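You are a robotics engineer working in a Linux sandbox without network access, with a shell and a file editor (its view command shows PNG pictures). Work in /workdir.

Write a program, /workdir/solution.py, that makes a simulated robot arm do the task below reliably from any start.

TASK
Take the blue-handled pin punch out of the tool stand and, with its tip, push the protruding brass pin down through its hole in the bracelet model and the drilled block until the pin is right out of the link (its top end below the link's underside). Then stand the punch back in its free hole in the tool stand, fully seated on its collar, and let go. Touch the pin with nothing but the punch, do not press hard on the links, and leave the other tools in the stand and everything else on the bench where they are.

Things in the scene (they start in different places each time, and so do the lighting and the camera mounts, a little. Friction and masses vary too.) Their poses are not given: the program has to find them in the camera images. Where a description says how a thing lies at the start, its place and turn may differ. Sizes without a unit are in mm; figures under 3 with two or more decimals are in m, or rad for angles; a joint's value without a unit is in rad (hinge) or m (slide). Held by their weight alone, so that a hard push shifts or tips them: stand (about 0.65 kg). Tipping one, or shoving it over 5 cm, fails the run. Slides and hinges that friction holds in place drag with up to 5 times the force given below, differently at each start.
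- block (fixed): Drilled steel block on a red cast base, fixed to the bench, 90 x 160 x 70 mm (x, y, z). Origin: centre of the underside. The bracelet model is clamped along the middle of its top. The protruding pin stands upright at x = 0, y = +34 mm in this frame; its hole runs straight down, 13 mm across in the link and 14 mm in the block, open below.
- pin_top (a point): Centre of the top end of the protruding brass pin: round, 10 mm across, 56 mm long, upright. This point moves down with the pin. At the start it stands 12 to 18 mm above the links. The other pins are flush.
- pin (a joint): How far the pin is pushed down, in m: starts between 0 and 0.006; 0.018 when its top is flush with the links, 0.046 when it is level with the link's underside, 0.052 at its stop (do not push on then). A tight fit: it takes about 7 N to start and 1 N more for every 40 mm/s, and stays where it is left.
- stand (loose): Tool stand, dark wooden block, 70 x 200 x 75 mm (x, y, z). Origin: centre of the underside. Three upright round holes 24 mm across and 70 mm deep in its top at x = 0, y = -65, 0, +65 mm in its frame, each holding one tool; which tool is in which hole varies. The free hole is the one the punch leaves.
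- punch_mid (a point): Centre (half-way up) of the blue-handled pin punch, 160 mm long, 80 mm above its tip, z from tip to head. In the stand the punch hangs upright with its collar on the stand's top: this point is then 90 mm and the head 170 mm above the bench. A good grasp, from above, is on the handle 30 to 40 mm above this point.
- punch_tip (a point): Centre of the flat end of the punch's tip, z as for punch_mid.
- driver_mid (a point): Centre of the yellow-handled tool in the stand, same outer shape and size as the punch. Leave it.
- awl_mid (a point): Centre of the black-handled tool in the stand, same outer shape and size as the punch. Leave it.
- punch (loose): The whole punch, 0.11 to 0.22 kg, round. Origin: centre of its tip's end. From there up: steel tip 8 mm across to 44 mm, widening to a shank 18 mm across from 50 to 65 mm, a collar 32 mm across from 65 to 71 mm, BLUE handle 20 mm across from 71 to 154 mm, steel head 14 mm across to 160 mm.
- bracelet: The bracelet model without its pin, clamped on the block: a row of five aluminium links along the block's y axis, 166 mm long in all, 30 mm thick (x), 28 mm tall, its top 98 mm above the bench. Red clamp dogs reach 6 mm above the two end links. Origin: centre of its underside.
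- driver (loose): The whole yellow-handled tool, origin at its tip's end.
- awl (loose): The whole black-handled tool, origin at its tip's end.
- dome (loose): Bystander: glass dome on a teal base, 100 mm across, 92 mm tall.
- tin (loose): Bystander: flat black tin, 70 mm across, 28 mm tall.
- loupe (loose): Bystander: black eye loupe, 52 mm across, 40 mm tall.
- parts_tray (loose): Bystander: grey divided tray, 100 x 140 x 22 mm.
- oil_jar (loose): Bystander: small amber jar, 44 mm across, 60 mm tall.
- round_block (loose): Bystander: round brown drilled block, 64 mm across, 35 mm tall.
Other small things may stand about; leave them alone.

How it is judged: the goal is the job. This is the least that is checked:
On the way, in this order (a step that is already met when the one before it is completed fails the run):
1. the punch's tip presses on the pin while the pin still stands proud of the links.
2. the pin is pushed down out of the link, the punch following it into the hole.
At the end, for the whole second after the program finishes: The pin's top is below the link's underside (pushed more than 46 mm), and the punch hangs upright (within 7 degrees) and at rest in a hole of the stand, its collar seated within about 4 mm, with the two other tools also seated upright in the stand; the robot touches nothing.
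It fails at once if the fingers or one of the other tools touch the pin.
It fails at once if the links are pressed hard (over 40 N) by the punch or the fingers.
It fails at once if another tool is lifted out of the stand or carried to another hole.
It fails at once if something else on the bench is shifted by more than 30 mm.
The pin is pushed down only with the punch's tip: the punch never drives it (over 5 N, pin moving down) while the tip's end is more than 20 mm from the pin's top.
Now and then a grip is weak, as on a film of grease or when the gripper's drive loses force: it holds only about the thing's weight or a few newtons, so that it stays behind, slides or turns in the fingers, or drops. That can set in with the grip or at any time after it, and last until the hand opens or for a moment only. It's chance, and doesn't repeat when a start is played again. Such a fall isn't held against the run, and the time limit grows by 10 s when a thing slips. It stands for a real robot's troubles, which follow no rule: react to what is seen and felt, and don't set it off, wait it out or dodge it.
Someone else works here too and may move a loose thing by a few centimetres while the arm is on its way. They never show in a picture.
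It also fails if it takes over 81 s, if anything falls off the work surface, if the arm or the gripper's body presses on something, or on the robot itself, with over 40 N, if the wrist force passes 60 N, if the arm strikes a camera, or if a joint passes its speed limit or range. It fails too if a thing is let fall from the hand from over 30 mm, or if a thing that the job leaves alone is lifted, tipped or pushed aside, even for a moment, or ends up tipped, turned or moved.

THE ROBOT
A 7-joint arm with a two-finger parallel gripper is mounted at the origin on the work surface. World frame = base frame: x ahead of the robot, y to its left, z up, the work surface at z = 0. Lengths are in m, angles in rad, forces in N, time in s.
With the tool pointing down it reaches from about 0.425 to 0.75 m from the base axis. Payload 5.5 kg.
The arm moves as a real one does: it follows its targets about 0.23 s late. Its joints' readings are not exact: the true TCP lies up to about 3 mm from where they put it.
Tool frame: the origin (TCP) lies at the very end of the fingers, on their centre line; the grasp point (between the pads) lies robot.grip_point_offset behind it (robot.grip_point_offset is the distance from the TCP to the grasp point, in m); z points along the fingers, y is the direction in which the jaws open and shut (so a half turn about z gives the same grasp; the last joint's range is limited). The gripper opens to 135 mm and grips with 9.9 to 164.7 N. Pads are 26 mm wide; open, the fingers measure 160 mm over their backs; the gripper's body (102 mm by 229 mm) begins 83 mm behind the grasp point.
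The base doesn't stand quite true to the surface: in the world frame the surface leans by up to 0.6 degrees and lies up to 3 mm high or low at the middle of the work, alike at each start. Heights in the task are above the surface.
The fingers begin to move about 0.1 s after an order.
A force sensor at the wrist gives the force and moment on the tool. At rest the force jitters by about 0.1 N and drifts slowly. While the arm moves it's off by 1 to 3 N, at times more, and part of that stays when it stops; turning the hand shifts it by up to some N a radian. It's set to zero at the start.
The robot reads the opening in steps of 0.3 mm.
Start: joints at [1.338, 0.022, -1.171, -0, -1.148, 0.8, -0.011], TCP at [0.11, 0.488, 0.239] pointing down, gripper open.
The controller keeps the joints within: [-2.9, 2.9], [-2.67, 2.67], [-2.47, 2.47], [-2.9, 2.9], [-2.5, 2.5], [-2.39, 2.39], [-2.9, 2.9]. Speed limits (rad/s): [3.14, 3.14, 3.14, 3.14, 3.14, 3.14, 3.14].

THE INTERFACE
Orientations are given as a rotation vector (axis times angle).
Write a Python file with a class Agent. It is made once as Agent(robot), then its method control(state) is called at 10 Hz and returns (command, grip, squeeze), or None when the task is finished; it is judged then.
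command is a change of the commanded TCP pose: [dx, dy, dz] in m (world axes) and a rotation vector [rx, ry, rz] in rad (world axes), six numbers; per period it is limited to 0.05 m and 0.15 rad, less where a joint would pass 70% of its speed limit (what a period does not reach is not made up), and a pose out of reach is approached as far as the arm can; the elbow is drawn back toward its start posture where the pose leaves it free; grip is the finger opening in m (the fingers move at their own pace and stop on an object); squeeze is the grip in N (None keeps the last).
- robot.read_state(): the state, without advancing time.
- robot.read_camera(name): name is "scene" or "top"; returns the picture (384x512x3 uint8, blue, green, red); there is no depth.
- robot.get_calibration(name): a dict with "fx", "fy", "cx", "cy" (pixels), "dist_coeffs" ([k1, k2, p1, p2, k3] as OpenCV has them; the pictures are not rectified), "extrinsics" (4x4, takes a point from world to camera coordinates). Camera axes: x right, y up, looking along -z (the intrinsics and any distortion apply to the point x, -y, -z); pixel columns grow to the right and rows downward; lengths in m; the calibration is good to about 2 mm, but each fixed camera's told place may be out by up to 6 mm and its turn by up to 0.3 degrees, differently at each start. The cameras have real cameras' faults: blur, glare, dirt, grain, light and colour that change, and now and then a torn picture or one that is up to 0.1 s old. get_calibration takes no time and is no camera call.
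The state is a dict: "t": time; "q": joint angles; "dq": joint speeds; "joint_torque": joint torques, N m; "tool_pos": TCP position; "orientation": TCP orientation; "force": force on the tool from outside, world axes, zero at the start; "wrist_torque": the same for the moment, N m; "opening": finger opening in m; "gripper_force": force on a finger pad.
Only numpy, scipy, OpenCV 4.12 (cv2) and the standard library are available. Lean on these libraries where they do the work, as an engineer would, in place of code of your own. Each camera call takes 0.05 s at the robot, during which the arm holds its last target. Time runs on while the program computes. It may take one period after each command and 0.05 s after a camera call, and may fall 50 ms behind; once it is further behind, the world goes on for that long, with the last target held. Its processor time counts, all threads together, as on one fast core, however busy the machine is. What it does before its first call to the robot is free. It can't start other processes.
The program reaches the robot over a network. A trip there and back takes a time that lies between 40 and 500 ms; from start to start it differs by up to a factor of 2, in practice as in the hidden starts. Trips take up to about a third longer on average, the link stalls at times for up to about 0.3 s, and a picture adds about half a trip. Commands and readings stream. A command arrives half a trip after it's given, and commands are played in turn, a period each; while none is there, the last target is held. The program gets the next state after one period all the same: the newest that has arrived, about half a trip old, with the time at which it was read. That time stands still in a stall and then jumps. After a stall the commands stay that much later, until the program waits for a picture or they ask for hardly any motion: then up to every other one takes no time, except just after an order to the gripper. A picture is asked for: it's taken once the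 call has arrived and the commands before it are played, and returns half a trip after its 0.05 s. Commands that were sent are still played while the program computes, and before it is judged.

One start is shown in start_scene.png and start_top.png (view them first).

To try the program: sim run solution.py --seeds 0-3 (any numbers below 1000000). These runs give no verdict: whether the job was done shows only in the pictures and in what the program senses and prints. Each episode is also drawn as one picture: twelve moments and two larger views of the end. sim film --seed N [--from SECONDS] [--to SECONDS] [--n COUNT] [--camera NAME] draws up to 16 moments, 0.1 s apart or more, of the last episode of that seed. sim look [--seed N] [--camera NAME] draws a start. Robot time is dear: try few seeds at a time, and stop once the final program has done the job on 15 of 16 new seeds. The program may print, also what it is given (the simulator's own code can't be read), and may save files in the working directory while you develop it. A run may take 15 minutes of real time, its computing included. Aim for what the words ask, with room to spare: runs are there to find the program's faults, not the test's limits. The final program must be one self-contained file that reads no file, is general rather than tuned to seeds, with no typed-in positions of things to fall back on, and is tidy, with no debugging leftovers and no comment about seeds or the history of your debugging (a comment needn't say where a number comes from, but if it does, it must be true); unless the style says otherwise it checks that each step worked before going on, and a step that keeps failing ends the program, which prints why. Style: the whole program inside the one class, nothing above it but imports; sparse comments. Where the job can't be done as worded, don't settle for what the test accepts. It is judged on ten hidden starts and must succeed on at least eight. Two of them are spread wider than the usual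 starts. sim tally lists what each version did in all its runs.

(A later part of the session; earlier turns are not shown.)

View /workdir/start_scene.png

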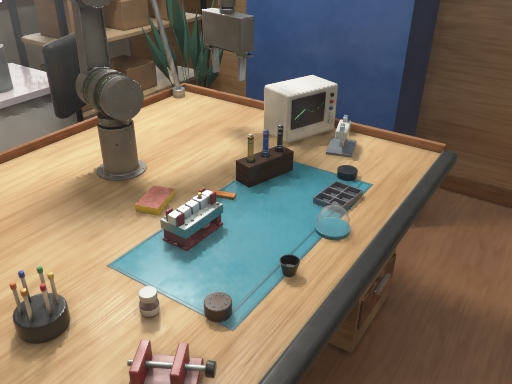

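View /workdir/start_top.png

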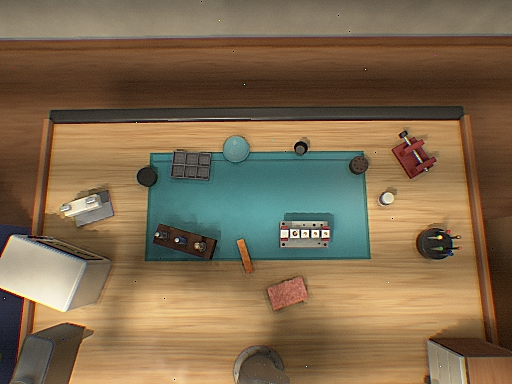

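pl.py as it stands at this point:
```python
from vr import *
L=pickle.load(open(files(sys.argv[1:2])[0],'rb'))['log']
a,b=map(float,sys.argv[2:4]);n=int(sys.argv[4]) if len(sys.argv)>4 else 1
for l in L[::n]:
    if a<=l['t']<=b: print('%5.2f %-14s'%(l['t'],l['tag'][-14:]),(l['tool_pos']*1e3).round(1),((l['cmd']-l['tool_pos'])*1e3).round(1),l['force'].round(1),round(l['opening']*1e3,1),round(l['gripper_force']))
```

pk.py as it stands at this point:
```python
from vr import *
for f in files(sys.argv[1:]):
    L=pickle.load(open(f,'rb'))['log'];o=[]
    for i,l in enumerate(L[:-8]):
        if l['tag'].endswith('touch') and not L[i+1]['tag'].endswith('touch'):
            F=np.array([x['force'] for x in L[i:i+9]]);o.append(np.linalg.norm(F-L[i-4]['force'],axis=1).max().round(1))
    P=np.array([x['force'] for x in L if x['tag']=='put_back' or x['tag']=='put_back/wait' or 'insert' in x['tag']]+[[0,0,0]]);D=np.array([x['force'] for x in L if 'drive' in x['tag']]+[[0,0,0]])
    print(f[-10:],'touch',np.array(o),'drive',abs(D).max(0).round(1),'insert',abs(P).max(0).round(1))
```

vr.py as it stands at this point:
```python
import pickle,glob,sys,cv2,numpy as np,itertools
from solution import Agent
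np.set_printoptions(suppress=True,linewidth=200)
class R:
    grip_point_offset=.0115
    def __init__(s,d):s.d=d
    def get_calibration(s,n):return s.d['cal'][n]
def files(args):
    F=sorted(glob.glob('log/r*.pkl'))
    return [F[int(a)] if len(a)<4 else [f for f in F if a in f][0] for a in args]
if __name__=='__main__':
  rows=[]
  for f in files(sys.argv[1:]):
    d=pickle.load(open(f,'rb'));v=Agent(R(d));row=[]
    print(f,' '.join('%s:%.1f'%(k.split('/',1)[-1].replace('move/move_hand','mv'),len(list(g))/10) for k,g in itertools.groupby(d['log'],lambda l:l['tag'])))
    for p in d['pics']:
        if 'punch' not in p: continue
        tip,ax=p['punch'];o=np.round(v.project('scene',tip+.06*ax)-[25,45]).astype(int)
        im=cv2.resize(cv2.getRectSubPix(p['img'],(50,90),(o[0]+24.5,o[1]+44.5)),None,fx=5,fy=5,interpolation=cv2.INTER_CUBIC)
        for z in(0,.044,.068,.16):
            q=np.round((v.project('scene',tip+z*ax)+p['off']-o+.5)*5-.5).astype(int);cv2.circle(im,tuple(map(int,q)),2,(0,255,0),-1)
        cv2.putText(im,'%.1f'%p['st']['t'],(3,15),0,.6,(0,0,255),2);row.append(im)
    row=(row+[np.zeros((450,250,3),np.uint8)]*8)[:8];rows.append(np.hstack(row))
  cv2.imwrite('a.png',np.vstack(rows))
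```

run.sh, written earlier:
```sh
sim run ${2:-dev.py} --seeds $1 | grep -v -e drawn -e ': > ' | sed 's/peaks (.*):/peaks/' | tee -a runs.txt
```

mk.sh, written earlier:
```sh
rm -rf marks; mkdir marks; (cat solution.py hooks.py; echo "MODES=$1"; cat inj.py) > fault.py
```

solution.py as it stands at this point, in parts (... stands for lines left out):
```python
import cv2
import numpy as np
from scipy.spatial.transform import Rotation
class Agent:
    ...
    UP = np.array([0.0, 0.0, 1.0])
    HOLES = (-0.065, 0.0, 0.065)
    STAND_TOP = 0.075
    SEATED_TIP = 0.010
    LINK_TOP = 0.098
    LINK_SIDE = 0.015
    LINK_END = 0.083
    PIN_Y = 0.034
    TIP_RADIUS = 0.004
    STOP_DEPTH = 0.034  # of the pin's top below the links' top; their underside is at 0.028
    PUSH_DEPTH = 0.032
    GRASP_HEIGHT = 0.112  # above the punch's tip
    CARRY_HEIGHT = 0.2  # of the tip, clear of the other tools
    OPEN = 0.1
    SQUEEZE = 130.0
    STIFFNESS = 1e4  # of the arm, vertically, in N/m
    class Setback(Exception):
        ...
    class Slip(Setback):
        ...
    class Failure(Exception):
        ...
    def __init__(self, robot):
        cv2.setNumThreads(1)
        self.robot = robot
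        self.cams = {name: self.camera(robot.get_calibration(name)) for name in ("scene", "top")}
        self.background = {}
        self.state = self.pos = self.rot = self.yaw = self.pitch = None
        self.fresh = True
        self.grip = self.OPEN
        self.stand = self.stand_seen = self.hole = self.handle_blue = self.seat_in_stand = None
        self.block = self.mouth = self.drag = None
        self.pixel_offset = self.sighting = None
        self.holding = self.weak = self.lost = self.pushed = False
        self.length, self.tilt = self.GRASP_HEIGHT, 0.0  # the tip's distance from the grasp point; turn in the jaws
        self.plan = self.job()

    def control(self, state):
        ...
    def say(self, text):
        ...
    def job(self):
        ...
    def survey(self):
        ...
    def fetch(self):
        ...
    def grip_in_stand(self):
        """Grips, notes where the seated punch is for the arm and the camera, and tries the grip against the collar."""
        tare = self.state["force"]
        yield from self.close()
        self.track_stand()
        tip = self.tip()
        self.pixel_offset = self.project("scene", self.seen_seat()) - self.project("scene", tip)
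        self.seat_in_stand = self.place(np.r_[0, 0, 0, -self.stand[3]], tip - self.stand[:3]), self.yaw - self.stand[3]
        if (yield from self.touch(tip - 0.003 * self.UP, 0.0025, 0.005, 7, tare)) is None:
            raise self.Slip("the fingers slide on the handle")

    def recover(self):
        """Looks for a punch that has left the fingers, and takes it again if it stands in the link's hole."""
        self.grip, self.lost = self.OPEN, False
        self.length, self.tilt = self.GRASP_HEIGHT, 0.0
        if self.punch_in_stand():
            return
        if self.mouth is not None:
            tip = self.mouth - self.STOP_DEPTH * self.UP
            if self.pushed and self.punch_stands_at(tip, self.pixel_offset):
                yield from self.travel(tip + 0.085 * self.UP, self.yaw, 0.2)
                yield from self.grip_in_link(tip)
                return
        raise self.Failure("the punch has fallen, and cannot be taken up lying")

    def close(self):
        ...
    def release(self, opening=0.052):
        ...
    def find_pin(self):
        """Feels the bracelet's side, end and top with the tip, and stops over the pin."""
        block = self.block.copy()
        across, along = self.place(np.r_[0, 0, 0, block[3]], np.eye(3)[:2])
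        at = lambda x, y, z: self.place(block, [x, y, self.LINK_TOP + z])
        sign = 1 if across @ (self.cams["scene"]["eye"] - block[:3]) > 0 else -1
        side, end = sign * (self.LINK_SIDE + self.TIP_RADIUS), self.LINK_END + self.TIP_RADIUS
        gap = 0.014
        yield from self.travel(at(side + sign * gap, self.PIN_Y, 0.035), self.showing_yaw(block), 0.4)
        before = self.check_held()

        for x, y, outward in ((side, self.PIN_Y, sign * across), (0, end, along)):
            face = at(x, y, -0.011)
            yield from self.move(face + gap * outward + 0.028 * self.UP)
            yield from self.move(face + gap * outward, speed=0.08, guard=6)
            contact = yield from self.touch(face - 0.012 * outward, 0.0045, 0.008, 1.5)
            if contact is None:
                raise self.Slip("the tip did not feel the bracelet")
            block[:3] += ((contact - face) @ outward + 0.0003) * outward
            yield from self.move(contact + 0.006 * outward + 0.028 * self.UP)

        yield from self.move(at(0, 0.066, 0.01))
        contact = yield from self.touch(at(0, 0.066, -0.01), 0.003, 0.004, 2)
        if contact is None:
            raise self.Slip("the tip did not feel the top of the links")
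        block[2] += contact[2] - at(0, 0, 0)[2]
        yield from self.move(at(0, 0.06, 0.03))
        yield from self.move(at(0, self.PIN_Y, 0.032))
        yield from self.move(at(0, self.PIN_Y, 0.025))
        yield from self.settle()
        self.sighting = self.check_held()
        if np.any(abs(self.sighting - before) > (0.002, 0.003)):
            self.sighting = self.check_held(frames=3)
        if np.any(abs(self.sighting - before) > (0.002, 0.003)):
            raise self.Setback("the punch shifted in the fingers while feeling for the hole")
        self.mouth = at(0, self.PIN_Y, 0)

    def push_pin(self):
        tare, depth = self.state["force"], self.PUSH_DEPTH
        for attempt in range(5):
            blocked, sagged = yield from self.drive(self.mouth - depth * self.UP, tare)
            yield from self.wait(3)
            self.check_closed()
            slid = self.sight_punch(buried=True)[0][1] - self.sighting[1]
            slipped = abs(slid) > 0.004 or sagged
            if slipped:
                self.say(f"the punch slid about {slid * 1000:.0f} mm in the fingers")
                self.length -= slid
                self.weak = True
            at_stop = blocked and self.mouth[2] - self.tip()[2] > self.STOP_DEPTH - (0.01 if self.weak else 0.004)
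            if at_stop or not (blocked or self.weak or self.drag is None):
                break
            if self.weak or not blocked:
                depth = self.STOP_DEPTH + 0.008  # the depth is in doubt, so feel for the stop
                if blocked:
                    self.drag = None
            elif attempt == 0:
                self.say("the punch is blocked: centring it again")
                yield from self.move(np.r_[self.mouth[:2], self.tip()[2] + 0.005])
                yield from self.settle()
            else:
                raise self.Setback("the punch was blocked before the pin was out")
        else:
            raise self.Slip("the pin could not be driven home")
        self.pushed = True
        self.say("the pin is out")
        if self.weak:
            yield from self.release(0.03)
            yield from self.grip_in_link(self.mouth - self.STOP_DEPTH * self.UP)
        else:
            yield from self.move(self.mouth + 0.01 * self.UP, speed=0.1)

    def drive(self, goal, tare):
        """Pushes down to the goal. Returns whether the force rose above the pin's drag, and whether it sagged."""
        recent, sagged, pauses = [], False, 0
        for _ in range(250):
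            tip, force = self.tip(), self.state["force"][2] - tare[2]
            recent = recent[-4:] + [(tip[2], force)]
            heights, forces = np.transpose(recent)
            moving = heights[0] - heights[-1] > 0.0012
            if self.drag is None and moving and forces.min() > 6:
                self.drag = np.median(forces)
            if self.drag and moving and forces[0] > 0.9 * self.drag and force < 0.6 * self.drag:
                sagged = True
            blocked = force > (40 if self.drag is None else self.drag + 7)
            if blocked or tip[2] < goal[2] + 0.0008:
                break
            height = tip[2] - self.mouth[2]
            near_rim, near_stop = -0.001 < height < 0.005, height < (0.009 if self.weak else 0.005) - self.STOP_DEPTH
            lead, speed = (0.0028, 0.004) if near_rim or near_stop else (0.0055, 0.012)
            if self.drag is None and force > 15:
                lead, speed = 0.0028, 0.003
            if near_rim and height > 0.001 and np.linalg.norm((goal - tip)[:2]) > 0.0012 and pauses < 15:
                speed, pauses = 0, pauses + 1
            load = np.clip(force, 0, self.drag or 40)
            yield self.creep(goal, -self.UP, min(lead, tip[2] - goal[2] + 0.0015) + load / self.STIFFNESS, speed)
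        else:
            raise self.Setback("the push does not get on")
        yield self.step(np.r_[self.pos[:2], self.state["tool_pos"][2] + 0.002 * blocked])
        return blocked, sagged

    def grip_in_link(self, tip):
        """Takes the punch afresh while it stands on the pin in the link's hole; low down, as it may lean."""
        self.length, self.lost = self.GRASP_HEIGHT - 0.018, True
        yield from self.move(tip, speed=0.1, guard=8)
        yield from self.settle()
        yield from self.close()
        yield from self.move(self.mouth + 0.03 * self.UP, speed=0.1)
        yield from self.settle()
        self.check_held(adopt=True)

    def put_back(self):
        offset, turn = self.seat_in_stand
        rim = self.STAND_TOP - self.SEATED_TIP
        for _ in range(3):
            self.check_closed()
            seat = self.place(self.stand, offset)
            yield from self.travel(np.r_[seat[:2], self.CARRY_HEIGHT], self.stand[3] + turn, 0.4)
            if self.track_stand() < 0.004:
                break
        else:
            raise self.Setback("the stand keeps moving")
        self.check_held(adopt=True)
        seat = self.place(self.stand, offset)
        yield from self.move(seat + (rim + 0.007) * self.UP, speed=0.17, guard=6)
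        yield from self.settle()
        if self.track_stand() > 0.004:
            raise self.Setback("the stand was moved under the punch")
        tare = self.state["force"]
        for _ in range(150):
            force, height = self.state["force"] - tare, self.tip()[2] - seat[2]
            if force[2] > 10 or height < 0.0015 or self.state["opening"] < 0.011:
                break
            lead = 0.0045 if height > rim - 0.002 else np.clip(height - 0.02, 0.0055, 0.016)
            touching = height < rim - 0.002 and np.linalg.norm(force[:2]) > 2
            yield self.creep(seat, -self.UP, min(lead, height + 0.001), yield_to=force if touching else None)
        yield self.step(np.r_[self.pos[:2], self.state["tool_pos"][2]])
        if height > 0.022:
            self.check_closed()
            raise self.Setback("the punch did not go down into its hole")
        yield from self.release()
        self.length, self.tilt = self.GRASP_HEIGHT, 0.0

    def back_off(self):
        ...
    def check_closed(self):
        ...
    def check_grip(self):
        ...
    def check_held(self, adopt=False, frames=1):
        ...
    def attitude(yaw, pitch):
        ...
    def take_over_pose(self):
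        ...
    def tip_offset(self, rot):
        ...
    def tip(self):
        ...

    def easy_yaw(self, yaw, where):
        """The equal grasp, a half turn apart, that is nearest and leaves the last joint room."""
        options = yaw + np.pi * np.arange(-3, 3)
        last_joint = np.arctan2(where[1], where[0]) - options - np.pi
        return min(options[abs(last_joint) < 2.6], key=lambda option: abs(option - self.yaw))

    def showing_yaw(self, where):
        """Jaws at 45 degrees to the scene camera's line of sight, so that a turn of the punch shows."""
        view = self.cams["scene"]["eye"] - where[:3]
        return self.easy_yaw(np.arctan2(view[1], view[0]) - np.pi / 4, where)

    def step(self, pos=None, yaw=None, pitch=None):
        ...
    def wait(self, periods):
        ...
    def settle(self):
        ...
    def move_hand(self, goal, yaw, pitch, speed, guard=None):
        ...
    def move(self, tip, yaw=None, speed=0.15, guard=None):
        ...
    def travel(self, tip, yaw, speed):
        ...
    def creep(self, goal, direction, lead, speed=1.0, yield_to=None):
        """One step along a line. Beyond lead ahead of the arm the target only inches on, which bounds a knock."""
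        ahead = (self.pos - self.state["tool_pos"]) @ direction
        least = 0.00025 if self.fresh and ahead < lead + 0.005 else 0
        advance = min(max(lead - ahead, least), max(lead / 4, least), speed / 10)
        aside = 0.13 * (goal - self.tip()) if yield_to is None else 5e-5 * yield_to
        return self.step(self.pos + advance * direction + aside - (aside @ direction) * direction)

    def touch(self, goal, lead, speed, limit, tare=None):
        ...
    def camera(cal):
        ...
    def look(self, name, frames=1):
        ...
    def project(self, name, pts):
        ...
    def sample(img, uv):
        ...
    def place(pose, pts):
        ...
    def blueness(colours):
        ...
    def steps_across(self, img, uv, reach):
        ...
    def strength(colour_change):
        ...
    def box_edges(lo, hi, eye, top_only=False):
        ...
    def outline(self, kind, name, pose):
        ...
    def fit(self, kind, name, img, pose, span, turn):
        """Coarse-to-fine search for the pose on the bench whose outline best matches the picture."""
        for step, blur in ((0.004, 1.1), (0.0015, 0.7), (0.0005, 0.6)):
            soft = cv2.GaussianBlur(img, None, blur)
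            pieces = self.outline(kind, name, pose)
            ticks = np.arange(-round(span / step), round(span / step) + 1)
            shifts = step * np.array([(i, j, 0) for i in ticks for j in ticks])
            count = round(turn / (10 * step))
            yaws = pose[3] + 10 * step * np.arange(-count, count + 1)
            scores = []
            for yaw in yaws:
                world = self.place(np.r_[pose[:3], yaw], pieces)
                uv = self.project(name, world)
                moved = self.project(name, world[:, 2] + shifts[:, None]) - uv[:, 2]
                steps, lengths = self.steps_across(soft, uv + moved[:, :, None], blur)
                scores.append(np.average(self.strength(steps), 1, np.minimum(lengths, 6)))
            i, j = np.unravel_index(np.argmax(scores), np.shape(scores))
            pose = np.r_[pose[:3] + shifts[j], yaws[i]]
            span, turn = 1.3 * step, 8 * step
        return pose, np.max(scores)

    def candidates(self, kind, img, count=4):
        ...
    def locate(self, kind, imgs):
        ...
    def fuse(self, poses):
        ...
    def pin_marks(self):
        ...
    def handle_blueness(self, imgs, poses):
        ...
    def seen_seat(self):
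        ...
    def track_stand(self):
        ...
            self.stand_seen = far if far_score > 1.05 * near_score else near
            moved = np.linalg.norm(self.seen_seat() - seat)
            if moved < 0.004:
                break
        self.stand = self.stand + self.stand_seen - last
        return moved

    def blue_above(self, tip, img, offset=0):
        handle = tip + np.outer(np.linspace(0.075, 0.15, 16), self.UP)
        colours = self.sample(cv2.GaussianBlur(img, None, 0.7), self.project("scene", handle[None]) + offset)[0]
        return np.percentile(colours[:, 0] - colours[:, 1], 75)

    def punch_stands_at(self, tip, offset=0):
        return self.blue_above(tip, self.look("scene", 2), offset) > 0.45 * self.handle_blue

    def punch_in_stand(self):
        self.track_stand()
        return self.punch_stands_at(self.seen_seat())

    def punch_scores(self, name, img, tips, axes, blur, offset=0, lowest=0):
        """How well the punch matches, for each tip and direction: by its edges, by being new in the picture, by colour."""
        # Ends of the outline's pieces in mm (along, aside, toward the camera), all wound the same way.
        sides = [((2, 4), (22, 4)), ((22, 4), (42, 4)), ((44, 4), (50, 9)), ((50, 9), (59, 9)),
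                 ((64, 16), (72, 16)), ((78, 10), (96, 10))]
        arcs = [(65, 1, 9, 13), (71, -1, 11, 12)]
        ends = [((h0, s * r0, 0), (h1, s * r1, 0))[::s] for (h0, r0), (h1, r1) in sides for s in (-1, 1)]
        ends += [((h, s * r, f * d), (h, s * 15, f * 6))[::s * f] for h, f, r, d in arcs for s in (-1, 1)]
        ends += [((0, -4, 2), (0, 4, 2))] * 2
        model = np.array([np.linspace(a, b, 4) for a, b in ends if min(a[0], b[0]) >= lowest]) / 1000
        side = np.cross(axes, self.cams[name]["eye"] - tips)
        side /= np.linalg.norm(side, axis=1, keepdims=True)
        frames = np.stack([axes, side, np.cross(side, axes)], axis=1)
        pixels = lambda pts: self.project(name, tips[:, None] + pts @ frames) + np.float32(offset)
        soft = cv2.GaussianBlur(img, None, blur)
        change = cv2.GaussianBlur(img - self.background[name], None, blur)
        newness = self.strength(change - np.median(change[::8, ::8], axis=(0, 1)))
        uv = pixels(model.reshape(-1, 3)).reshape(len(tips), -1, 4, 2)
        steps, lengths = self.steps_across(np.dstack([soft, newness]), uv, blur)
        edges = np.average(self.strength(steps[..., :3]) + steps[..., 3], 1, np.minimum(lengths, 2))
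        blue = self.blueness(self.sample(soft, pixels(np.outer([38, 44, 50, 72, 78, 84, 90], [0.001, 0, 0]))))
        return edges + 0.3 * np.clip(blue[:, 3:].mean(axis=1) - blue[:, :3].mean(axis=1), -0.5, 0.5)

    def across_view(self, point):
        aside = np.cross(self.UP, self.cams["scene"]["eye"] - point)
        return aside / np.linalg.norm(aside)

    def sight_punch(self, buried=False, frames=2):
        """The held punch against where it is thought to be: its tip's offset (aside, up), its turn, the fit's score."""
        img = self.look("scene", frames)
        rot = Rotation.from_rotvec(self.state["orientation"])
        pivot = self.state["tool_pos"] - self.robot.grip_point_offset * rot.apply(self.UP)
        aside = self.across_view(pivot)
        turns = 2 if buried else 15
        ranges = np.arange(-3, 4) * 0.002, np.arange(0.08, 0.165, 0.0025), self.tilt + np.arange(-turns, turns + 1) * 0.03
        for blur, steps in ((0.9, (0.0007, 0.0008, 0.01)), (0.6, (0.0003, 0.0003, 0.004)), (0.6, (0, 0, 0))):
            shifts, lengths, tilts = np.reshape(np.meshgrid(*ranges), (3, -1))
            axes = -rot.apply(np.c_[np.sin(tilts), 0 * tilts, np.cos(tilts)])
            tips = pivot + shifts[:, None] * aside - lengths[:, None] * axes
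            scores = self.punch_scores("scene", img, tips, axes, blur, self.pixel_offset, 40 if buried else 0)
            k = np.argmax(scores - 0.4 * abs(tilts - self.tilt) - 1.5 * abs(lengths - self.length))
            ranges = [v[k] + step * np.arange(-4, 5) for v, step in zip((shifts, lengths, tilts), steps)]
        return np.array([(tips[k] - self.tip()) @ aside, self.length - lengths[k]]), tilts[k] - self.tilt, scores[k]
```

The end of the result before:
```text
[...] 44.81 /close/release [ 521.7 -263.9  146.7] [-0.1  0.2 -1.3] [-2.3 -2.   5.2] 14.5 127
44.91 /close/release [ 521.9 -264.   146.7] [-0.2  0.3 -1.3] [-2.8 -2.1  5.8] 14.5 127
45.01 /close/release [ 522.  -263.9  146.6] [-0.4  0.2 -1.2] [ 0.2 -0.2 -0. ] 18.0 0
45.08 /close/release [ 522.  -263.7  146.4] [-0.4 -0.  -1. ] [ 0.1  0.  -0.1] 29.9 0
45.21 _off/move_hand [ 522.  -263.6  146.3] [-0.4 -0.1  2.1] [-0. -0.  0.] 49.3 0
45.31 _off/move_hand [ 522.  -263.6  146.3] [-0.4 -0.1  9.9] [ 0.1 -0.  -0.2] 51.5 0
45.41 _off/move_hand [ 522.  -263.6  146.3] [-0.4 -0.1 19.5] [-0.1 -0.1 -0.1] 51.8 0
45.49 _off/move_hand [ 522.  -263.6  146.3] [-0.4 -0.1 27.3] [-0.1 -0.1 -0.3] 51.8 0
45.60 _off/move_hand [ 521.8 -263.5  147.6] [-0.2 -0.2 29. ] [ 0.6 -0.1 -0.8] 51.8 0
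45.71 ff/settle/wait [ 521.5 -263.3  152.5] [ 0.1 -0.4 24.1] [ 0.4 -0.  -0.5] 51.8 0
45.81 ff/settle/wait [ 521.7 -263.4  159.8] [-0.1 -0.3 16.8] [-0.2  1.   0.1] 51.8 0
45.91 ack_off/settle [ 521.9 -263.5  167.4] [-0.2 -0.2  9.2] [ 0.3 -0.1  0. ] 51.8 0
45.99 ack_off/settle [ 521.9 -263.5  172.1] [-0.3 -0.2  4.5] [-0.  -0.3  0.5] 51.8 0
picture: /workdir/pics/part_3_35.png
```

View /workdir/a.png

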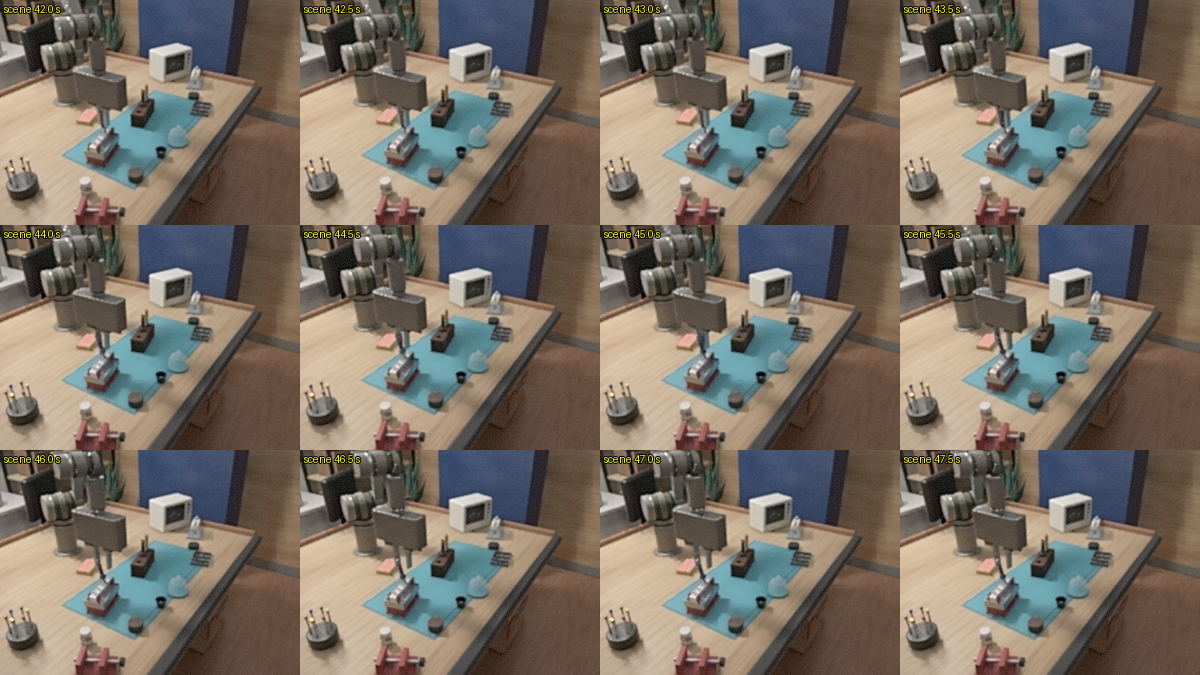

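```bash
cd /workdir; python3 - <<'E'
s=open('solution.py').read()
def rep(a,b):
    global s
    assert s.count(a)==1,(a,s.count(a));s=s.replace(a,b)
def sub(a,b,new):
    global s
    i=s.index(a);j=s.index(b,i);s=s[:i]+new+s[j:]
sub('    def grip_in_link','    def put_back','''    def grip_in_link(self):
        """Takes the punch afresh where it stands, perhaps leaning, on the pin in the link's hole."""
        yield from self.release(self.OPEN)
        self.length, self.tilt, self.lost = self.GRASP_HEIGHT, 0.0, True
        foot = self.mouth - self.STOP_DEPTH * self.UP
        # With the jaws along the line of sight, they take up the part of the lean that the camera cannot see.
        yield from self.move(foot + 0.035 * self.UP, self.yaw_to_view(foot, np.pi / 2), guard=8)
        yield from self.settle()
        aside = self.across_view(foot)
        shifts, leans = np.reshape(np.meshgrid(np.arange(-7, 8) * 0.001, np.arange(-25, 26) * 0.01), (2, -1, 1))
        tips, axes = foot + shifts * aside, np.cos(leans) * self.UP + np.sin(leans) * aside
        k = self.punch_scores(self.look("scene", 2), tips, axes, 0.7, 40).argmax()
        self.tilt = -np.arcsin(axes[k] @ self.rot.apply([1, 0, 0]))
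        yield from self.move_hand(tips[k] - self.tip_offset(self.rot), self.yaw, 0.0, 0.1, guard=8)
        yield from self.settle()
        yield from self.close()
        yield from self.move(self.mouth + 0.03 * self.UP, speed=0.08)
        yield from self.settle()
        self.check_held(adopt=True)

''')
rep('''            yield from self.release(0.03)
            yield from self.grip_in_link(self.mouth - self.STOP_DEPTH * self.UP)
''','''            yield from self.grip_in_link()
''')
sub('    def recover','    def close','''    def recover(self):
        """Looks for a punch that has left the fingers, and takes it again if it stands in the link's hole."""
        self.grip, self.lost = self.OPEN, False
        if self.punch_in_stand():
            return
        if not (self.pushed and self.punch_stands_at(self.mouth - self.STOP_DEPTH * self.UP, self.pixel_offset)):
            raise self.Failure("the punch has fallen, and cannot be taken up lying")
        yield from self.grip_in_link()

''')
sub('    def showing_yaw','    def step','''    def yaw_to_view(self, where, angle):
        """The yaw at which the pads' width lies at this angle to the scene camera's line of sight."""
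        view = self.cams["scene"]["eye"] - where[:3]
        return self.easy_yaw(np.arctan2(view[1], view[0]) - angle, where)

''')
rep('''        yield from self.travel(at(side + sign * gap, self.PIN_Y, 0.035), self.showing_yaw(block), 0.4)
''','''        yaw = self.yaw_to_view(block, np.pi / 4)  # so that a turn of the punch in the jaws shows
        yield from self.travel(at(side + sign * gap, self.PIN_Y, 0.035), yaw, 0.4)
''')
i=s.index('    def punch_scores');j=s.index('    def across_view')
t=s[i:j].replace("self, name, img, tips, axes, blur, offset=0, lowest=0","self, img, tips, axes, blur, lowest=0").replace('[name]','["scene"]').replace('project(name','project("scene"').replace("np.float32(offset)","self.pixel_offset")
s=s[:i]+t+s[j:]
rep('self.punch_scores("scene", img, tips, axes, blur, self.pixel_offset, 40','self.punch_scores(img, tips, axes, blur, 40')
sub('    def blue_above','    def punch_in_stand','''    def blue_above(self, tip, img, offset=0):
        """The bluest streak where the handle of a punch standing on this point would be, upright or leaning."""
        axes = self.UP + np.outer([-0.16, -0.08, 0, 0.08, 0.16], self.across_view(tip))
        handles = tip + axes[:, None] * np.linspace(0.075, 0.15, 16)[:, None]
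        colours = self.sample(cv2.GaussianBlur(img, None, 0.7), self.project("scene", handles) + offset)
        return np.percentile(colours[..., 0] - colours[..., 1], 75, axis=1).max()

    def punch_stands_at(self, tip, offset=0):
        return self.blue_above(tip, self.look("scene", 2), offset) > 0.5 * self.handle_blue

''')
rep('''        aside = 0.13 * (goal - self.tip()) if yield_to is None else 5e-5 * yield_to
''','''        error = goal - self.tip()
        error -= (error @ direction) * direction
        gain = np.clip(200 * np.linalg.norm(error), 0.13, 0.3)
        aside = gain * error if yield_to is None else 5e-5 * yield_to
''')
rep("if near_rim and height > 0.001 and np.linalg.norm((goal - tip)[:2]) > 0.0012 and pauses < 15:","if 0.001 < height < 0.008 and np.linalg.norm((goal - tip)[:2]) > 0.0012 and pauses < 25:")
open('solution.py','w').write(s)
s=open('hooks.py').read()
s+='''    def punch_stands_at(s,tip,offset=0):
        r=super().punch_stands_at(tip,offset)
        s.say('  stands %.2f of %.2f'%(s.blue_above(tip,np.log(s.pics[-1]['img'].astype(np.float32)+40),offset),s.handle_blue));return r
    def close(s):
        yield from super().close()
        if s.pushed: s.say('  closed %.1f lean %.1f'%(s.state['opening']*1e3,np.degrees(s.tilt)))
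'''
open('hooks.py','w').write(s)
E
cat > inj3.py <<'E'

class Agent(Agent):
    off=0.0035
    def push_pin(s):
        s.mouth=s.mouth+[0,s.off,0];s.off=0
        yield from super().push_pin()
E
sh mk.sh "['push0','out','push0']"; sh run.sh 35-37 fault.py; cat solution.py hooks.py inj3.py > fault.py; sh run.sh 32 fault.py
```

```text
seed 35: ran (67.32 s, 1.92 s of it while the program computed)
  peaks {'wrist_N': 28.91, 'joint_speed': 0.34}
  printed:
    MODE push0
     14.4 s:   sight [ 0.2 -1.3] tilt 0.1 score 1.90
     29.9 s:   sight [-0.6 -1.7] tilt -0.2 score 1.64
     29.9 s:   pin corr [ 0.1  1.5 -1.2]
     29.9 s: INJECT
     36.4 s:   drive (np.False_, False) drag 12.0 depth 32.0 rim err [-0.1 -1.2]
     37.2 s:   sight [ 0.6 29.5] tilt -0.3 score 1.19
     37.2 s: the punch slid about 31 mm in the fingers
     43.6 s:   drive (np.True_, False) drag 12.0 depth 34.0 rim err [-0.3 -0.9]
     44.5 s:   sight [ 0.8 -4.2] tilt -0.8 score 1.03
     44.5 s: the pin is out
     49.7 s:   closed 18.7 lean 4.6
     51.8 s:   sight [ 2.1 -2.2] tilt -1.7 score 1.64
     55.5 s:   sight [ 1.9 -2. ] tilt -1.8 score 2.17
     65.9 s:   stands 0.31 of 0.33
     65.9 s: done: the pin is out and the punch is back in the stand
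    /workdir/log/r1799224178468851179.pkl drag 12.040307104534456
seed 36: ran (74.63 s, 1.93 s of it while the program computed)
  peaks {'wrist_N': 39.73, 'joint_speed': 0.34}
  printed:
    MODE push0
     15.5 s:   sight [ 0.9 -0.8] tilt -0.5 score 1.94
     29.7 s:   sight [ 0.6 -1.3] tilt 0.2 score 1.75
     29.7 s:   pin corr [-0.2  0.5  3. ]
     29.7 s: INJECT
     36.9 s:   drive (np.False_, False) drag 11.7 depth 31.2 rim err [ 0.4 -0.6]
     37.6 s:   sight [ 0.9 31.5] tilt 0.7 score 1.33
     37.6 s: the punch slid about 33 mm in the fingers
     50.9 s:   drive (np.True_, False) drag 11.7 depth 33.9 rim err [ 0.3 -0.3]
     51.8 s:   sight [ 1.7 -3.6] tilt -0.1 score 0.92
     51.8 s: the pin is out
     56.8 s:   closed 18.7 lean -0.6
     58.7 s:   sight [-2.1 -2.5] tilt 1.0 score 1.73
     62.9 s:   sight [-1.  -2.2] tilt 1.7 score 2.00
     72.7 s:   stand moved 3.8
     73.2 s:   stands 0.37 of 0.36
     73.2 s: done: the pin is out and the punch is back in the stand
    /workdir/log/r1799224179693823715.pkl drag 11.738297386041797
seed 37: ran (68.8 s, 2.48 s of it while the program computed)
  peaks {'wrist_N': 11.23, 'joint_speed': 0.27}
  printed:
    MODE out
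      9.2 s:   stand moved 4.3
     14.4 s:   sight [ 3.5 -0. ] tilt 0.1 score 1.82
     31.0 s:   sight [ 3.5 -0.5] tilt 0.3 score 1.83
     31.0 s:   pin corr [-5.1 -1.9 -2.8]
     38.7 s:   drive (np.False_, False) drag 11.8 depth 31.7 rim err [0.5 0.3]
     39.4 s:   sight [ 3.7 -0.3] tilt 0.0 score 1.51
     39.4 s: the pin is out
     39.4 s: INJECT
     43.1 s: the punch has left the fingers
     44.0 s:   stands -0.13 of 0.20
     44.4 s:   stands 0.16 of 0.20
     52.2 s:   closed 18.7 lean 1.1
     54.1 s:   sight [1.1 0.6] tilt -0.6 score 1.84
     57.5 s:   sight [2.  0.6] tilt 0.0 score 1.10
     67.0 s:   stand moved 3.5
     67.5 s:   stands 0.20 of 0.20
     67.5 s: done: the pin is out and the punch is back in the stand
    /workdir/log/r1799224179582282856.pkl drag 11.7945757070013
3 run
seed 32: ran (59.27 s, 1.82 s of it while the program computed)
  peaks {'wrist_N': 26.27, 'joint_speed': 0.22}
  printed:
     13.9 s:   sight [-3.4  1.5] tilt 0.2 score 1.64
     28.4 s:   sight [-3.3  0.8] tilt 0.0 score 1.61
     28.4 s:   pin corr [ 4.5  0.1 -1.1]
     36.9 s:   drive (np.True_, False) drag 12.2 depth 0.6 rim err [1.  1.4]
     37.5 s:   sight [-1.3  0.3] tilt 0.0 score 1.66
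     37.5 s: the punch is blocked: centring it again
     43.5 s:   drive (np.False_, False) drag 12.2 depth 31.4 rim err [ 0.5 -2.9]
     44.2 s:   sight [-3.5  0.6] tilt -0.3 score 1.84
     44.2 s: the pin is out
     48.7 s:   sight [-2.3  1.2] tilt -0.1 score 1.24
     57.9 s:   stands 0.28 of 0.28
     57.9 s: done: the pin is out and the punch is back in the stand
    /workdir/log/r1799224230382399631.pkl drag 12.196401044356435
1 run
```

```bash
cd /workdir; python3 pl.py 693823715 38 49 4;  python3 pl.py 693823715 49.5 52.3; python3 pk.py -1 -2 -3 -4
```

```text
38.15 in/drive/drive [552.3 157.7 168.3] [-1.3 -4.1 -0.5] [ 0.7 -0.3  7.1] 20.0 130
38.54 in/drive/drive [552.7 155.6 168.7] [-1.9 -1.9 -2.5] [-0.3  0.2  0.7] 20.0 130
38.93 in/drive/drive [552.1 154.6 168.2] [-1.2  1.  -3.6] [ 0.9  0.5 10.1] 20.0 130
39.35 in/drive/drive [551.9 154.6 167.4] [-0.3  3.4 -6. ] [ 1.2  0.5 10. ] 20.0 130
39.56 in/drive/drive [551.7 154.5 167.2] [ 0.6  5.8 -7. ] [ 1.5  0.4 10.1] 20.0 130
40.14 in/drive/drive [552.1 155.7 165.8] [ 0.5  5.9 -7.2] [ 0.9 -0.2 10. ] 20.0 130
40.54 in/drive/drive [552.1 157.4 165.9] [ 0.5  3.9 -8.2] [ 1.7 -0.8 10.2] 20.0 130
40.95 in/drive/drive [552.3 158.  165.2] [ 0.2  1.6 -8.6] [ 1.6 -0.8 10.3] 20.0 130
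41.34 in/drive/drive [552.  157.9 163.4] [ 0.5 -0.1 -7.8] [ 1.7 -0.7 10.3] 20.0 130
41.54 in/drive/drive [551.8 157.8 162.4] [ 1.2 -1.6 -7.3] [ 2.  -0.6 10.1] 20.0 130
42.13 in/drive/drive [551.6 157.4 161. ] [ 2.1 -2.6 -7. ] [ 1.6 -0.2 10.1] 20.0 130
42.52 in/drive/drive [551.6 155.7 160.5] [ 2.6 -0.7 -7.5] [ 0.4  0.2 10.2] 20.0 130
42.92 in/drive/drive [551.7 155.  159.8] [ 3.3  1.6 -7.9] [-0.8  0.6 10.2] 20.0 130
43.35 in/drive/drive [552.3 155.2 158.3] [ 3.   3.  -7.3] [-2.1  0.9 10.7] 20.0 130
43.75 in/drive/drive [552.6 155.3 157.1] [ 2.6  4.2 -7.1] [-2.2  0.8 10.1] 20.0 130
44.15 in/drive/drive [552.9 155.3 156.5] [ 2.   5.3 -7.6] [-2.   0.5 10.2] 20.0 130
44.55 in/drive/drive [553.5 156.7 156. ] [ 0.5  4.4 -8.1] [-1.6  0.  10.1] 20.0 130
44.94 in/drive/drive [553.2 157.4 154.2] [-0.3  2.9 -7.2] [-0.1 -0.2 10.2] 20.0 130
45.34 in/drive/drive [552.8 157.3 151.6] [-0.4  2.3 -6.7] [ 1.7 -0.4 10.4] 20.0 130
45.74 in/drive/drive [552.2 157.1 148.8] [ 0.2  2.1 -6.7] [ 2.1 -0.3 10.6] 20.0 130
46.15 in/drive/drive [551.7 157.  145.6] [ 1.2  1.9 -6.7] [ 1.8 -0.3 10.4] 20.0 130
46.54 in/drive/drive [551.6 157.  143. ] [ 2.2  1.5 -6. ] [ 0.9 -0.2 10.3] 20.0 130
46.95 in/drive/drive [552.  157.1 141.8] [ 2.3  1.  -5.8] [-0.2  0.2 10.2] 20.0 130
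47.35 in/drive/drive [552.2 157.1 141.5] [ 2.4  0.6 -6.4] [-1.2 -0.1 10.3] 20.0 130
47.74 in/drive/drive [552.3 157.2 140.8] [ 2.4  0.2 -6.7] [-1.5 -0.  10.1] 20.0 130
48.14 in/drive/drive [552.3 157.2 139.9] [ 2.5 -0.1 -6.9] [-1.5  0.1 10.4] 20.0 130
48.54 in/drive/drive [552.3 157.2 139. ] [ 2.6 -0.5 -7. ] [-1.6  0.5 10.2] 20.0 130
48.92 in/drive/drive [552.3 157.2 138.1] [ 2.7 -0.9 -7.1] [-1.8  0.3 10.2] 20.0 130
49.54 in/drive/drive [552.3 156.4 136.9] [ 2.8 -0.3 -7.1] [-2.   0.8 10.3] 20.0 130
49.62 in/drive/drive [552.3 156.4 136.7] [ 2.9 -0.2 -7.2] [-2.   0.9 10.3] 20.0 130
49.74 in/drive/drive [552.3 156.3 136.5] [ 2.9 -0.1 -7.2] [-2.   1.  10.5] 20.0 130
49.85 in/drive/drive [552.3 156.3 136.3] [ 2.9 -0.1 -7.2] [-2.   0.8 10.5] 20.0 130
49.95 in/drive/drive [552.3 156.3 136.1] [ 3.  -0.  -7.3] [-1.9  0.8 10.3] 20.0 130
50.02 in/drive/drive [552.3 156.3 135.9] [ 3.  -0.  -7.4] [-2.1  0.8 10.4] 20.0 130
50.14 in/drive/drive [552.6 156.3 135.8] [ 2.7 -0.1 -7.5] [-2.2  0.7 10.3] 20.0 130
50.24 in/drive/drive [552.6 156.4 135.6] [ 2.6 -0.1 -7.5] [-2.2  0.6 10.3] 20.0 130
50.34 in/drive/drive [552.6 156.4 135.4] [ 2.6 -0.1 -7.6] [-2.2  0.6 10.2] 20.0 130
50.45 in/drive/drive [552.7 156.4 135.2] [ 2.5 -0.1 -7.6] [-2.2  0.9 10.4] 20.0 130
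50.54 in/drive/drive [552.7 156.4 135. ] [ 2.4 -0.  -7.7] [-2.1  0.6 10.2] 20.0 130
50.64 in/drive/drive [552.8 156.4 134.8] [ 2.3 -0.  -7.8] [-2.3  0.5 12.4] 20.0 130
50.74 in/drive/drive [552.8 156.4 134.8] [ 2.2 -0.1 -8. ] [-2.8  0.5 15.2] 20.0 130
50.83 in/drive/drive [552.9 156.4 134.7] [ 2.1 -0.1  2. ] [-3.   0.7 17.5] 20.0 130
50.94 push_pin/wait  [553.  156.5 134.6] [ 2.  -0.1  2.1] [-3.4  0.6 21.1] 20.0 130
51.05 push_pin/wait  [553.  156.5 134.6] [ 2.  -0.1  2.1] [-3.9  0.6 24.6] 20.0 130
51.13 push_pin/wait  [553.1 156.5 134.5] [ 2.  -0.1  2.2] [-4.3  0.6 26.1] 20.0 130
51.24 n_link/release [553.1 156.5 134.5] [ 2.  -0.1  2.2] [-4.3  0.6 26.1] 20.0 130
51.88 n_link/release [554.3 156.8 137. ] [ 0.7 -0.4 -0.3] [ 0.   0.1 -1. ] 20.0 1
51.98 n_link/release [554.4 156.8 137. ] [ 0.6 -0.5 -0.3] [-0.2  0.  -1.2] 20.0 0
52.10 n_link/release [555.1 157.  137.3] [-0.  -0.6 -0.6] [-0.1  0.2  0.1] 30.9 0
52.19 n_link/release [555.1 157.  137.3] [-0.  -0.6 -0.6] [-0.2  0.4  0. ] 48.3 0
52.30 n_link/release [555.1 157.  137.3] [-0.  -0.6 -0.6] [-0.3  0.2 -0.2] 70.2 0
399631.pkl touch [15.6  6.3 11.5  6.5] drive [ 2.9  9.4 20.1] insert [3.1 2.9 2.2]
823715.pkl touch [24.6  5.9 11.7 10.6] drive [ 3.   1.  17.5] insert [1.1 2.2 1.9]
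282856.pkl touch [10.8  6.4  8.5  8.4] drive [ 2.9  2.8 11.3] insert [3.  2.5 3.2]
851179.pkl touch [28.   7.4  9.  21.4] drive [ 2.9  0.6 18.6] insert [1.2 0.7 6.6]
```

```bash
cd /workdir; cat > mx.py <<'E'
from vr import *
for f in files(sys.argv[1:]):
    L=pickle.load(open(f,'rb'))['log'];F=np.array([np.linalg.norm(l['force']) for l in L]);i=F.argmax();print(f[-10:],round(F[i],1),round(L[i]['t'],1),L[i-3]['tag'],L[i]['tag'])
E
python3 mx.py -1 -2 -3 -4 -5 -6 -7 -8; python3 pl.py 693823715 9.5 12.3;  python3 pl.py 693823715 36 38.3
```

```text
399631.pkl 25.9 37.0 push_pin/push_pin/drive/drive push_pin/push_pin/wait
823715.pkl 39.8 70.8 put_back put_back/release
282856.pkl 11.6 38.1 push_pin/drive/drive push_pin/drive/drive
851179.pkl 28.9 10.1 fetch/grip_in_stand/touch fetch/move/move_hand
867263.pkl 26.9 42.3 push_pin/drive/drive push_pin/wait
224604.pkl 25.3 10.4 fetch/grip_in_stand/touch fetch/move/move_hand
221106.pkl 11.0 35.0 push_pin/push_pin/drive/drive push_pin/push_pin/drive/drive
535462.pkl 25.9 12.7 fetch/grip_in_stand/touch fetch/move/move_hand
 9.54 ose/close/wait [ 513.9 -222.8  111.1] [-0.3 -0.5 -0.6] [ 0.7 -0.4  2.6] 18.7 130
 9.64 in_stand/touch [ 513.9 -222.8  111.1] [-0.3 -0.5 -1.1] [ 0.6 -0.1  3.7] 18.7 130
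10.08 in_stand/touch [ 513.9 -222.8  111.1] [-0.3 -0.5 -1.6] [ 0.4 -0.2  3.8] 18.7 130
10.18 in_stand/touch [ 513.9 -222.8  111.1] [-0.3 -0.5 -2.1] [ 0.5 -0.1  3.8] 18.7 130
10.28 in_stand/touch [ 513.9 -222.8  111.1] [-0.3 -0.5 -2.7] [0.4 0.  3.6] 18.7 130
10.38 in_stand/touch [ 513.9 -222.8  111.1] [-0.3 -0.6 -3. ] [ 0.5 -0.1  3.8] 18.7 130
10.48 in_stand/touch [ 514.  -222.9  111. ] [-0.2 -0.5  1.9] [-1.5  1.1 16.8] 18.7 130
10.57 move/move_hand [ 514.  -222.9  110.9] [-0.3 -0.5  4.3] [-3.5  2.2 22.8] 18.7 130
10.68 move/move_hand [ 514.  -222.9  110.9] [-0.3 -0.5 11.3] [-4.2  2.4 27.8] 18.7 130
10.78 move/move_hand [ 514.  -222.9  110.9] [-0.3 -0.4 22.4] [-4.1  2.3 27.9] 18.7 130
10.88 move/move_hand [ 514.  -222.9  110.9] [-0.2 -0.4 37.3] [-4.3  2.5 27.8] 18.7 130
10.98 move/move_hand [ 514.5 -223.1  111.3] [-0.6 -0.1 54.7] [-0.1 -0.1 -2.9] 18.7 130
11.07 move/move_hand [ 515.8 -223.7  115.6] [-2.   0.6 70.2] [-1.6  0.2 -2.9] 18.7 130
11.18 move/move_hand [ 515.4 -223.5  125.3] [-1.5  0.4 81.4] [-0.7  0.2 -2.1] 18.7 130
11.27 move/move_hand [ 514.7 -223.2  137.2] [-0.8  0.2 90.4] [ 0.2 -0.2 -2.1] 18.7 130
11.36 move/move_hand [ 514.7 -223.2  151.7] [-0.7  0.3 95.7] [-0.8  0.4 -2.7] 18.7 130
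11.48 move/move_hand [ 515.3 -223.5  175.1] [-1.3  0.6 90.1] [ 0.7  0.1 -3.6] 18.7 130
11.57 move/move_hand [ 515.7 -223.7  192.9] [-1.7  0.9 87.1] [ 0.7  0.4 -2.3] 18.7 130
11.67 move/move_hand [ 516.1 -223.9  215. ] [-2.1  1.1 76.3] [ 0.7  0.1 -1.6] 18.7 130
11.77 move/move_hand [ 516.1 -223.9  235.1] [-2.1  1.1 63. ] [-0.1  0.1 -1.8] 18.7 130
11.88 move/move_hand [ 515.5 -223.6  255. ] [-1.5  0.9 45.5] [ 0.6  1.5 -0.6] 18.7 130
11.95 fetch/wait     [ 514.7 -223.2  267.2] [-0.6  0.5 33.3] [-0.7  0.3 -1.2] 18.7 130
11.95 fetch/wait     [ 514.7 -223.2  267.2] [-0.6  0.5 33.3] [-0.7  0.3 -1.2] 18.7 130
12.17 move/move_hand [ 512.8 -222.4  291.8] [2.9 2.5 8.7] [-0.4  0.1 -1.2] 18.7 130
12.27 move/move_hand [ 513.4 -222.7  297.1] [ 7.1 11.2  3.4] [-0.1 -0.1 -1.6] 18.7 130
36.05 in/drive/drive [552.8 158.  176.9] [-1.3  1.5 -6.6] [-0.4 -0.6 10.1] 20.0 130
36.14 in/drive/drive [552.9 158.1 176. ] [-1.4  0.8 -6.7] [-0.5 -0.5 10.4] 20.0 130
36.23 in/drive/drive [552.8 158.2 175.2] [-1.6  0.2 -6.7] [-0.6 -0.4 10.5] 20.0 130
36.35 in/drive/drive [552.8 158.2 173.9] [-1.7 -0.3 -6.7] [-0.3 -0.5 11. ] 20.0 130
36.42 in/drive/drive [552.7 158.2 173.1] [-1.7 -0.9 -6.3] [ 0.1 -0.6 10.7] 20.0 130
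36.53 in/drive/drive [552.6 158.1 171.7] [-1.7 -1.3 -5.2] [ 0.5 -0.6 10.5] 20.0 130
36.64 in/drive/drive [552.5 158.1 170.5] [-1.6 -1.8 -4.2] [ 0.8 -0.7 10.3] 20.0 130
36.68 in/drive/drive [552.5 158.1 170.2] [-1.6 -1.8  0. ] [ 1.1 -0.5 10.5] 20.0 130
36.85 push_pin/wait  [552.3 158.1 168.9] [-1.4 -1.8  1.3] [ 1.1 -0.8 10.2] 20.0 130
36.94 push_pin/wait  [552.3 158.  168.5] [-1.4 -1.7  1.7] [ 1.4 -0.8 10.3] 20.0 130
37.05 push_pin/wait  [552.2 158.  168.3] [-1.3 -1.7  1.9] [ 1.3 -1.   8. ] 20.0 130
37.14 in/drive/drive [552.2 158.  168.3] [-1.3 -2.2  1.5] [ 1.4 -0.7  6.7] 20.0 130
37.74 in/drive/drive [552.2 158.  168.3] [-1.3 -2.7  1.1] [ 1.3 -0.6  6.5] 20.0 130
37.83 in/drive/drive [552.2 158.  168.3] [-1.2 -3.1  0.7] [ 1.2 -0.6  6.5] 20.0 130
37.94 in/drive/drive [552.2 158.  168.3] [-1.2 -3.6  0.3] [ 1.4 -0.8  6.5] 20.0 130
38.04 in/drive/drive [552.2 158.  168.3] [-1.2 -4.1 -0.1] [ 1.3 -0.7  6.7] 20.0 130
38.15 in/drive/drive [552.3 157.7 168.3] [-1.3 -4.1 -0.5] [ 0.7 -0.3  7.1] 20.0 130
38.25 in/drive/drive [552.4 157.3 168.3] [-1.4 -3.8 -0.9] [-0.1  0.2  8. ] 20.0 130
```

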